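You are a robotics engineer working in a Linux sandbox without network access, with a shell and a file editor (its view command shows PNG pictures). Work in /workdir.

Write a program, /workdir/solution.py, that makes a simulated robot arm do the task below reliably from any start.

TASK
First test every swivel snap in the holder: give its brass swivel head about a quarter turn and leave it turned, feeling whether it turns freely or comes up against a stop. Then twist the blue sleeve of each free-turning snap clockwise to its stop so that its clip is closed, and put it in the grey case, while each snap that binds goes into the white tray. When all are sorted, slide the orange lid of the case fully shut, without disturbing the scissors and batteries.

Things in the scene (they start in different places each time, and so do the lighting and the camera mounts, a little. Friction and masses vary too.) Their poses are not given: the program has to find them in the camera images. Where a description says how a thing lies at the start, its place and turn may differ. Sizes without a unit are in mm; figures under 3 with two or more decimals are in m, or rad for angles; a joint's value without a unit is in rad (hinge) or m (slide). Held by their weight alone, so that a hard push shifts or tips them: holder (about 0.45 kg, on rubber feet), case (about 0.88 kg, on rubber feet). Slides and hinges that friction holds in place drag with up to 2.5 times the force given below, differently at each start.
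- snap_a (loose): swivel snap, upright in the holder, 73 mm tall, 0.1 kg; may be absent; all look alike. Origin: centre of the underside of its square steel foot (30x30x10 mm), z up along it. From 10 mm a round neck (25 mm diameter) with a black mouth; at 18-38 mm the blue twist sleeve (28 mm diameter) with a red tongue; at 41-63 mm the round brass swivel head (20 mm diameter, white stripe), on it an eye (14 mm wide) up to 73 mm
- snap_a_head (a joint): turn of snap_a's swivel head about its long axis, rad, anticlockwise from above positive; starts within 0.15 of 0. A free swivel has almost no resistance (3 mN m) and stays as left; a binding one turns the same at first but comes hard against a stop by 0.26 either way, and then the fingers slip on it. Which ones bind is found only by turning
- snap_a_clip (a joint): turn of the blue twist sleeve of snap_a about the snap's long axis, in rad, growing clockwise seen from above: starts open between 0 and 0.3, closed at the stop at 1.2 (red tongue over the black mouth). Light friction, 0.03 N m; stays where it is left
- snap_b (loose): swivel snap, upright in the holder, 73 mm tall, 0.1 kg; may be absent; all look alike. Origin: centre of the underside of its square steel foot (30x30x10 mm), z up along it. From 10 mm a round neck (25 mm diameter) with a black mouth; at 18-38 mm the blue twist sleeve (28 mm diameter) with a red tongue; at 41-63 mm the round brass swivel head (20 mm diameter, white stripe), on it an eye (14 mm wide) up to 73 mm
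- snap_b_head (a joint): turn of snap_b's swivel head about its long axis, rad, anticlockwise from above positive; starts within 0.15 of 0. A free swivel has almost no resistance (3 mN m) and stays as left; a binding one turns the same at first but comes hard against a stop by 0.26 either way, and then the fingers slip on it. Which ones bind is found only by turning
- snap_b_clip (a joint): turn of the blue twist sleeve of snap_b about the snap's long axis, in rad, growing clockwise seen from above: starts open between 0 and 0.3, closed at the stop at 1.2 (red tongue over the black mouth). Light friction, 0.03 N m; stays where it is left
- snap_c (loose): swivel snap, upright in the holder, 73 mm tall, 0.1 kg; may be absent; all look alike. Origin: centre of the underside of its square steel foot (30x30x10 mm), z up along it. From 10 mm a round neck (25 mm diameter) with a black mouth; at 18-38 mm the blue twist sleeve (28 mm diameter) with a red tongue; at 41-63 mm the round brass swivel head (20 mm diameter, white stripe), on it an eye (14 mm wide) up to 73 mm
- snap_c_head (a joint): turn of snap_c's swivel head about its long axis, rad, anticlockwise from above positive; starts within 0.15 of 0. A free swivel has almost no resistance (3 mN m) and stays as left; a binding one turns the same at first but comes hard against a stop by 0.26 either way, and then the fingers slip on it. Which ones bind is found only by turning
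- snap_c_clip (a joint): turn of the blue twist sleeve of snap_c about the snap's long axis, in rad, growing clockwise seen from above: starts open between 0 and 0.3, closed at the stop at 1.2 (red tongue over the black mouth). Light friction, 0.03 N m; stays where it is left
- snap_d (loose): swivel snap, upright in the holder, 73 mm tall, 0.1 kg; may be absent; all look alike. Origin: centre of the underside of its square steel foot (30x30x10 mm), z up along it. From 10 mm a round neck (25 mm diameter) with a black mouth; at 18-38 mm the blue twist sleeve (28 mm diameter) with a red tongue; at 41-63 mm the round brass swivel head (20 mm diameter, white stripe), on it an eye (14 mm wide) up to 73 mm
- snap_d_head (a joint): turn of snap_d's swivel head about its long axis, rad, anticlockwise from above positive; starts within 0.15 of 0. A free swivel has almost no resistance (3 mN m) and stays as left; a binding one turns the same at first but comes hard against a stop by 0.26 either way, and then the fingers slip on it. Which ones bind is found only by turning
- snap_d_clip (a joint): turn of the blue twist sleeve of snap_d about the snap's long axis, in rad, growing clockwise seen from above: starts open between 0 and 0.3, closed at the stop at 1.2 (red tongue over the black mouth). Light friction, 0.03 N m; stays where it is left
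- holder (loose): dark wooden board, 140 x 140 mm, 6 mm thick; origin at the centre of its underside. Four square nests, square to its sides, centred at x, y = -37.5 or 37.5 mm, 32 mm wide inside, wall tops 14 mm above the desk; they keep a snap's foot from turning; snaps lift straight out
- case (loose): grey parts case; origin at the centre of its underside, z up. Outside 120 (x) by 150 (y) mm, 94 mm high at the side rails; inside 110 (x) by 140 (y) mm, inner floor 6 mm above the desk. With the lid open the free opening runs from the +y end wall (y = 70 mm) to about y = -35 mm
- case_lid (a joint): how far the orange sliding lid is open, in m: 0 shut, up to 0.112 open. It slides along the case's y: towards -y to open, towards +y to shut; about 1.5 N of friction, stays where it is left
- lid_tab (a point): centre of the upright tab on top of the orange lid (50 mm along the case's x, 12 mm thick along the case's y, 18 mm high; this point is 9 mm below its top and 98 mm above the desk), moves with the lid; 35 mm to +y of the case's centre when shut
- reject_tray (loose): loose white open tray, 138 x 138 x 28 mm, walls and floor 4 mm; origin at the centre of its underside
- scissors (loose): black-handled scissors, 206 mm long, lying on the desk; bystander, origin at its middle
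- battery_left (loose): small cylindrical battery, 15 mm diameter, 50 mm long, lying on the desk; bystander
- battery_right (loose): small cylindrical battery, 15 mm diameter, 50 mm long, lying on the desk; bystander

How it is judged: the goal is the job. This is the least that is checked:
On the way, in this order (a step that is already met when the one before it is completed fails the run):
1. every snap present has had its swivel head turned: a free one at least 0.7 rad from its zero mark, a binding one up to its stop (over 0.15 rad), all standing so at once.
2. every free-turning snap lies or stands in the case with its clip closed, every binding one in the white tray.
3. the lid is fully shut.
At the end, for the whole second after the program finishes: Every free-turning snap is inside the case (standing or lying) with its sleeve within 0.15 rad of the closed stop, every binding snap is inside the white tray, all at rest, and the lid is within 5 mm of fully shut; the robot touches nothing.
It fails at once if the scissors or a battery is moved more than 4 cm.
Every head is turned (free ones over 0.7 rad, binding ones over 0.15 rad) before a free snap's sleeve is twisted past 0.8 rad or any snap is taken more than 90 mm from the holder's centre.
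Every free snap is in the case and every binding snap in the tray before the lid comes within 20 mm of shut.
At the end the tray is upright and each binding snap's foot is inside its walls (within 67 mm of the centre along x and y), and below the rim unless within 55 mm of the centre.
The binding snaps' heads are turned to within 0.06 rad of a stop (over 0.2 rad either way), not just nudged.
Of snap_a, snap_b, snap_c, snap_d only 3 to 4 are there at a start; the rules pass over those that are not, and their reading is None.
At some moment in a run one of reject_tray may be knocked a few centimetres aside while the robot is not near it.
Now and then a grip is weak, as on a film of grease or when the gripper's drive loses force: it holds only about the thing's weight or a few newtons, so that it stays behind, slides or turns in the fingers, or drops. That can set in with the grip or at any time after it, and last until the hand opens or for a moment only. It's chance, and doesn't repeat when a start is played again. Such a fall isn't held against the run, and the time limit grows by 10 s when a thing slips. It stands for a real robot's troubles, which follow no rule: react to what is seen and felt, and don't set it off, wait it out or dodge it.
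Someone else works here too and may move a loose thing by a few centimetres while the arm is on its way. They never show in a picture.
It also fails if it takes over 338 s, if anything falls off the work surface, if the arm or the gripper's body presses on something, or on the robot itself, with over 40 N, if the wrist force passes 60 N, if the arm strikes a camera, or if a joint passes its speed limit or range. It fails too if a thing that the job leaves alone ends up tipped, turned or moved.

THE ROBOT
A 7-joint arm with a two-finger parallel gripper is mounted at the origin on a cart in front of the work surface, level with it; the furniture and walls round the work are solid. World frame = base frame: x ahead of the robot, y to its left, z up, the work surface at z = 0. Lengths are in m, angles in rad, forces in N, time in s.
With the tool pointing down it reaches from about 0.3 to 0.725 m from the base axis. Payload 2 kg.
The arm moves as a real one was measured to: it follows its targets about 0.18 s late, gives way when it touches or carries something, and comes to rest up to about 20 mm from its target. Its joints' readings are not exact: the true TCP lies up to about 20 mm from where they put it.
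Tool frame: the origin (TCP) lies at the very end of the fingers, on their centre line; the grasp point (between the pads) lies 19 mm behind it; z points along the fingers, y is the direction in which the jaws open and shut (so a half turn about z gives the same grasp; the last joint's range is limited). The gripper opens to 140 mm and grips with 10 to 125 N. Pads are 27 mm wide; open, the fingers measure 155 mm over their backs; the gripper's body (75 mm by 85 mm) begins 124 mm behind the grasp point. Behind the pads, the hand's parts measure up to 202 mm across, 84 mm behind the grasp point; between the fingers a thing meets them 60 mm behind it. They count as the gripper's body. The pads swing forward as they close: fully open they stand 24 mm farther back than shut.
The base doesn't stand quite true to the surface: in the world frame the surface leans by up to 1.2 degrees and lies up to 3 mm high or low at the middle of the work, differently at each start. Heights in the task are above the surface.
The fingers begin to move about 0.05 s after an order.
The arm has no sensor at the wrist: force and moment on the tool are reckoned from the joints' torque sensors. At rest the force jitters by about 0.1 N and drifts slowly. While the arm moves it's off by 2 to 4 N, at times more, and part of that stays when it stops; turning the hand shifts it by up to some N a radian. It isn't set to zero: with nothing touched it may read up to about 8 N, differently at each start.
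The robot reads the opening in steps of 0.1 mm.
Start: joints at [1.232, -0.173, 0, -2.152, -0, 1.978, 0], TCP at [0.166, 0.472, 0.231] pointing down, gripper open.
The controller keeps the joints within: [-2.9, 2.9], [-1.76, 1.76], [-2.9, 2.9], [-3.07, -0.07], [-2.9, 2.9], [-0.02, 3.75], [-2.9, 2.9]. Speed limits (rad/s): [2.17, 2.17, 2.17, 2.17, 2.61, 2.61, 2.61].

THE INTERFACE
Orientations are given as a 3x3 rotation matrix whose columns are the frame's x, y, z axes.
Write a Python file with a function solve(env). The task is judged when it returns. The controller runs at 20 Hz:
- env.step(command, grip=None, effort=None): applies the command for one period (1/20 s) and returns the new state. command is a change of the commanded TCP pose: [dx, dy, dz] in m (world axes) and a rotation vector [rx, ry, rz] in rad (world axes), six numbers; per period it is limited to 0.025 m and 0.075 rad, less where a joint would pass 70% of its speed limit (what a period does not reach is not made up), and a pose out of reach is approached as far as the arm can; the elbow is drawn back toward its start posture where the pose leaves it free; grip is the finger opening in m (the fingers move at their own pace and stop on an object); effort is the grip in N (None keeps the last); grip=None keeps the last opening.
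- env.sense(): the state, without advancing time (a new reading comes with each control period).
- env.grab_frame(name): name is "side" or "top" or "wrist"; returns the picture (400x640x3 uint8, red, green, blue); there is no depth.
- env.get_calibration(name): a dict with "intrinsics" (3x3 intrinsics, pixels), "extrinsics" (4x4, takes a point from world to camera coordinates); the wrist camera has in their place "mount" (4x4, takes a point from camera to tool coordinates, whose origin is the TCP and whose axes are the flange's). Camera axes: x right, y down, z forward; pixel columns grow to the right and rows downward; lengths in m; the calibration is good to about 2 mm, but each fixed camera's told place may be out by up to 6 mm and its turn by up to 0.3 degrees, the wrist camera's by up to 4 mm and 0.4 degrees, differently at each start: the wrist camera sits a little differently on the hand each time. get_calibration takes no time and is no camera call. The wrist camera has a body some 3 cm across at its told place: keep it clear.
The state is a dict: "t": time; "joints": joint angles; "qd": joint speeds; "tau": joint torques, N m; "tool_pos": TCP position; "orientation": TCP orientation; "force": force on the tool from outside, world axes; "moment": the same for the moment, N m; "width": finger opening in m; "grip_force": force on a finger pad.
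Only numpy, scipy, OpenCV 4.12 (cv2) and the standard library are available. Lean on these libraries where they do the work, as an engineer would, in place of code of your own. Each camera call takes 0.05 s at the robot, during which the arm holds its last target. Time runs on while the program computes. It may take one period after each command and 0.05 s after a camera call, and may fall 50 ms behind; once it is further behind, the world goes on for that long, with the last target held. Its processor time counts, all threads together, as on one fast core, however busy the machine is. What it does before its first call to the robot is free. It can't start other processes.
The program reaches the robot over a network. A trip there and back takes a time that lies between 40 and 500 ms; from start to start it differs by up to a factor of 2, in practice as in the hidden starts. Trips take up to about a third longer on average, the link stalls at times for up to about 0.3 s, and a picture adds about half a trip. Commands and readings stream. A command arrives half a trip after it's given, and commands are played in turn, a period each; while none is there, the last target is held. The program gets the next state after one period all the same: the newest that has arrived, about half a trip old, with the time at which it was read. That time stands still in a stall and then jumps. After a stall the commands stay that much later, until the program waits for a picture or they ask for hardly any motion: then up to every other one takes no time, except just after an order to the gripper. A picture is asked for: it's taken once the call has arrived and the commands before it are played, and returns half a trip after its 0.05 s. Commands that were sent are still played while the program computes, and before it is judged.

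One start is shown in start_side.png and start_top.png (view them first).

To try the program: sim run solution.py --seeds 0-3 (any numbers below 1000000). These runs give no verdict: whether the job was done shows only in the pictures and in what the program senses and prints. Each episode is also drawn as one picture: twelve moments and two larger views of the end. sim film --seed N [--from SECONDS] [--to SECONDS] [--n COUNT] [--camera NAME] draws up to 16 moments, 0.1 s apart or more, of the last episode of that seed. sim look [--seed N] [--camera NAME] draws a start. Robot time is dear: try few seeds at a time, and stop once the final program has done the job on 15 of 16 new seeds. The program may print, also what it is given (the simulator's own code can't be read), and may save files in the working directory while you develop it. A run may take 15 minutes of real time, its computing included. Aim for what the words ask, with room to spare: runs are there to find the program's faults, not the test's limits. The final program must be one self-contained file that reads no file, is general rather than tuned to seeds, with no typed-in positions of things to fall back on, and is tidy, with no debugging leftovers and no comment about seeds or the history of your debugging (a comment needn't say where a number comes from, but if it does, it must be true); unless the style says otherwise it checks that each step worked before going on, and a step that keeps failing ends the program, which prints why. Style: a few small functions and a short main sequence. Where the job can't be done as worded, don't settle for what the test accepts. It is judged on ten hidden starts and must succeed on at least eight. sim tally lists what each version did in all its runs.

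View /workdir/start_side.png

View /workdir/start_top.png

```bash
cd /workdir; ls -la; sim --help; sim run --help; sim look --help; sim film --help; nproc; python3 -V
```

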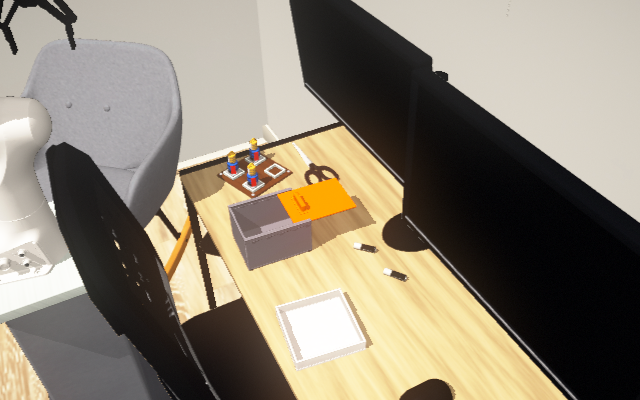

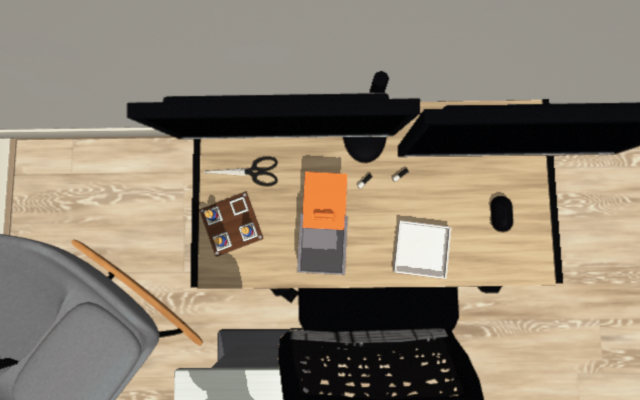

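```text
total 596
drwxr-xr-x  3 agent agent   4096 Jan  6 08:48 .
drwxr-xr-x 23 root  root    4096 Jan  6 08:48 ..
drwxr-xr-x  2 agent agent   4096 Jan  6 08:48 pics
-rw-r--r--  1 agent agent 330403 Jan  1  1970 start_side.png
-rw-r--r--  1 agent agent 265127 Jan  1  1970 start_top.png
usage: sim [-h] {run,look,film,tally} ...

positional arguments:
  {run,look,film,tally}

options:
  -h, --help            show this help message and exit
usage: sim run [-h] [--seeds SEEDS] [--film] program

positional arguments:
  program

options:
  -h, --help     show this help message and exit
  --seeds SEEDS
  --film
usage: sim look [-h] [--seed SEED] [--camera CAMERA]

options:
  -h, --help       show this help message and exit
  --seed SEED
  --camera CAMERA
usage: sim film [-h] [--seed SEED] [--from START] [--to STOP] [--n N]
                [--camera CAMERA]

options:
  -h, --help       show this help message and exit
  --seed SEED
  --from START
  --to STOP
  --n N
  --camera CAMERA
4
Python 3.13.15
```

```bash
cd /workdir; mkdir -p d; cat > p0.py <<'E'
import numpy as np, cv2, pickle, time, os
def solve(env):
    np.set_printoptions(precision=4,suppress=True)
    s=env.sense(); print(s)
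    D={}
    for n in ['side','top','wrist']:
        D[n]=(env.grab_frame(n),env.get_calibration(n)); print(n,D[n][1], env.sense()['t'])
    D['s']=s
    k=len([f for f in os.listdir('/workdir/d') if f.startswith('s')])
    pickle.dump(D,open('/workdir/d/s%d_%d.pkl'%(k,os.getpid()),'wb'))
E
sim run p0.py --seeds 0-1; ls d pics; for s in 2 3 4 5 6 7 8 9; do sim look --seed $s --camera top; done
```

```text
seed 0: ran (2.11 s)
  peaks (forces smoothed over 0.04 s; joint_speed as a share of its limit): {'wrist_N': 0.06, 'joint_speed': 0.0}
  printed:
    {'t': 0.0, 'joints': array([ 1.232 , -0.1694,  0.    , -2.1525, -0.    ,  1.9782,  0.    ]), 'qd': array([-0.003 , -0.0006, -0.0025, -0.0001,  0.0014,  0.0045,  0.0002]), 'tau': array([  0.7406, -28.2875,   0.4925,  25.0085,   1.0654,   2.1758,
            -0.1343]), 'tool_pos': array([0.1659, 0.4709, 0.2288]), 'orientation': array([[ 0.3324,  0.9432, -0.0016],
           [ 0.9431, -0.3324, -0.0045],
           [-0.0048,  0.    , -1.    ]]), 'force': array([ 2.3099,  2.2778, -3.6774]), 'moment': array([ 0.2952, -0.5573, -0.1609]), 'grip_force': 0.0, 'width': 0.140008}
    side {'intrinsics': array([[584.4496,   0.    , 318.7721],
           [  0.    , 584.4496, 198.4275],
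           [  0.    ,   0.    ,   1.    ]]), 'extrinsics': array([[ 0.8772, -0.4795, -0.0246, -0.649 ],
           [-0.3306, -0.566 , -0.7552,  0.1255],
           [ 0.3482,  0.6706, -0.655 ,  1.3242],
           [ 0.    ,  0.    ,  0.    ,  1.    ]])} 0.1917
    top {'intrinsics': array([[503.7412,   0.    , 314.856 ],
           [  0.    , 503.7412, 195.2412],
           [  0.    ,   0.    ,   1.    ]]), 'extrinsics': array([[ 0.0026, -1.    , -0.0089, -0.2238],
           [-0.9884, -0.0012, -0.1519,  0.6307],
           [ 0.1518,  0.0092, -0.9884,  1.3094],
           [ 0.    ,  0.    ,  0.    ,  1.    ]])} 0.475
    wrist {'intrinsics': array([[437.2249,   0.    , 316.6656],
           [  0.    , 437.2249, 196.9511],
           [  0.    ,   0.    ,   1.    ]]), 'mount': array([[ 0.0001,  0.9799,  0.1994, -0.0666],
           [-1.    ,  0.0001, -0.    ,  0.0023],
           [-0.    , -0.1994,  0.9799, -0.2237],
           [ 0.    ,  0.    ,  0.    ,  1.    ]])} 0.7417
seed 1: ran (2.16 s)
  peaks (forces smoothed over 0.04 s; joint_speed as a share of its limit): {'wrist_N': 0.07, 'joint_speed': 0.0}
  printed:
    {'t': 0.0, 'joints': array([ 1.232 , -0.1694, -0.    , -2.1525,  0.    ,  1.9783, -0.    ]), 'qd': array([-0.0026,  0.0001,  0.0028,  0.002 ,  0.0015,  0.0025,  0.0013]), 'tau': array([  0.2172, -26.1542,  -0.0025,  25.7192,   0.6759,   3.3376,
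            -0.131 ]), 'tool_pos': array([0.1659, 0.4709, 0.2288]), 'orientation': array([[ 0.3324,  0.9432, -0.0016],
           [ 0.9431, -0.3324, -0.0045],
           [-0.0048, -0.    , -1.    ]]), 'force': array([-0.258 , -3.7128, -0.9898]), 'moment': array([-0.1675,  0.0455, -0.1543]), 'grip_force': 0.0, 'width': 0.140008}
    side {'intrinsics': array([[584.4496,   0.    , 318.7721],
           [  0.    , 584.4496, 198.4275],
           [  0.    ,   0.    ,   1.    ]]), 'extrinsics': array([[ 0.885 , -0.4651, -0.0224, -0.6571],
           [-0.3365, -0.6057, -0.7211,  0.0983],
           [ 0.3218,  0.6457, -0.6925,  1.3405],
           [ 0.    ,  0.    ,  0.    ,  1.    ]])} 0.1917
    top {'intrinsics': array([[503.7412,   0.    , 314.856 ],
           [  0.    , 503.7412, 195.2412],
           [  0.    ,   0.    ,   1.    ]]), 'extrinsics': array([[-0.0191, -0.9998,  0.0057, -0.2281],
           [-0.9936,  0.0183, -0.1115,  0.6029],
           [ 0.1114, -0.0078, -0.9937,  1.3231],
           [ 0.    ,  0.    ,  0.    ,  1.    ]])} 0.5
    wrist {'intrinsics': array([[437.2249,   0.    , 316.6656],
           [  0.    , 437.2249, 196.9511],
           [  0.    ,   0.    ,   1.    ]]), 'mount': array([[ 0.0001,  0.9799,  0.1994, -0.0666],
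           [-1.    ,  0.0001, -0.    ,  0.0023],
           [-0.    , -0.1994,  0.9799, -0.2237],
           [ 0.    ,  0.    ,  0.    ,  1.    ]])} 0.775
2 run
d:
s0_864.pkl
s1_862.pkl

pics:
picture: /workdir/pics/look_1.png
picture: /workdir/pics/look_2.png
picture: /workdir/pics/look_3.png
picture: /workdir/pics/look_4.png
picture: /workdir/pics/look_5.png
picture: /workdir/pics/look_6.png
picture: /workdir/pics/look_7.png
picture: /workdir/pics/look_8.png
```

```bash
cd /workdir; python3 -c "
import cv2,numpy as np
ims=[cv2.imread(f'pics/look_{i}.png') for i in range(1,9)]
print(ims[0].shape)
ims=[cv2.resize(i[90:320,150:590],None,fx=2,fy=2,interpolation=cv2.INTER_CUBIC) for i in ims]
cv2.imwrite('d/m.png',np.vstack([np.hstack(ims[i:i+2]) for i in range(0,8,2)]))
import pickle,glob
D=pickle.load(open(sorted(glob.glob('d/s*.pkl'))[0],'rb'));cv2.imwrite('d/w.png',D['wrist'][0][...,::-1])
"
```

View /workdir/d/m.png

View /workdir/d/w.png

```text
(400, 640, 3)
```

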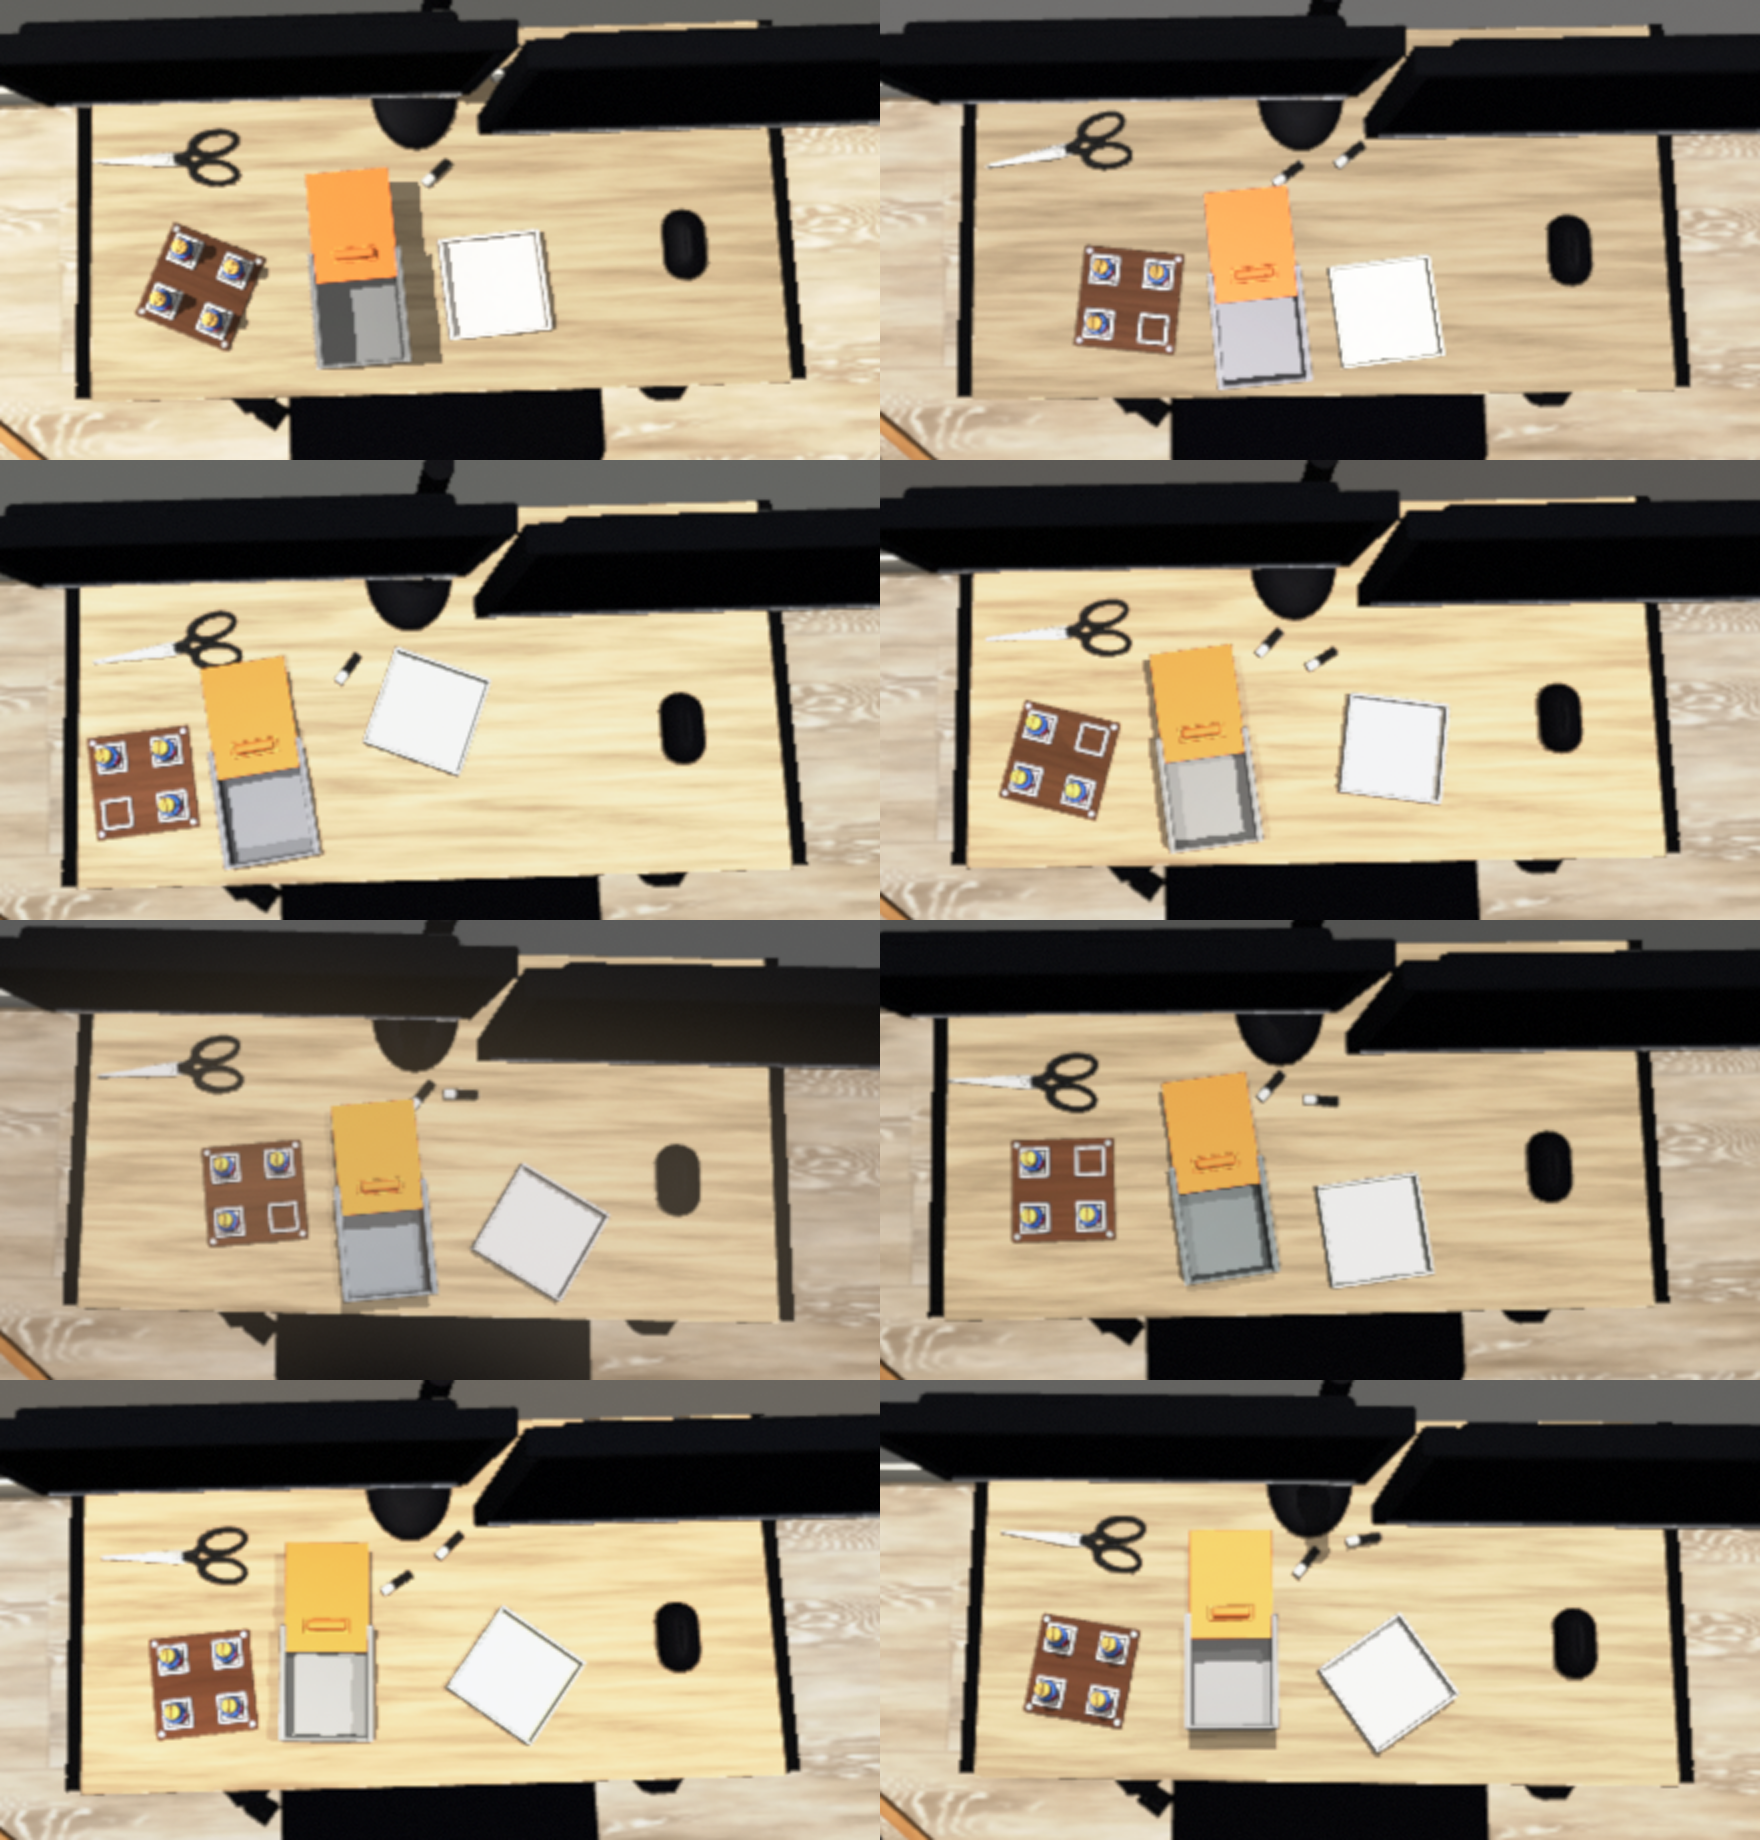

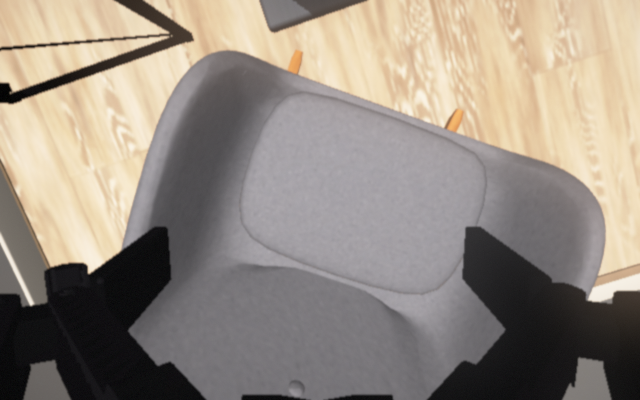

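```bash
cd /workdir; cat > g.py <<'E'
import cv2,numpy as np,pickle,glob
np.set_printoptions(precision=3,suppress=True)
D=pickle.load(open(sorted(glob.glob('d/s*.pkl'))[0],'rb'))
out=[]
for n in ['top','side']:
    im,c=D[n];E=c['extrinsics'];K=c['intrinsics'];print(np.linalg.inv(E)[:3,3])
    im=cv2.resize(im[...,::-1],None,fx=2.5,fy=2.5,interpolation=cv2.INTER_CUBIC)
    for x in np.arange(.2,.91,.1):
        for y in np.arange(-.8,.31,.1):
            p=K@(E@[x,y,0,1])[:3];p=(p[:2]/p[2]+.5)*2.5
            cv2.circle(im,tuple(p.astype(int)),3,(0,0,255),-1);cv2.putText(im,'%.1f,%.1f'%(x,y),tuple(p.astype(int)),0,.4,(255,0,255))
    out.append(im)
cv2.imwrite('d/m.png',np.vstack(out))
E
python3 g.py
```

View /workdir/d/m.png

```text
[ 0.447 -0.229  1.383]
[ 0.183 -1.112  0.984]
```

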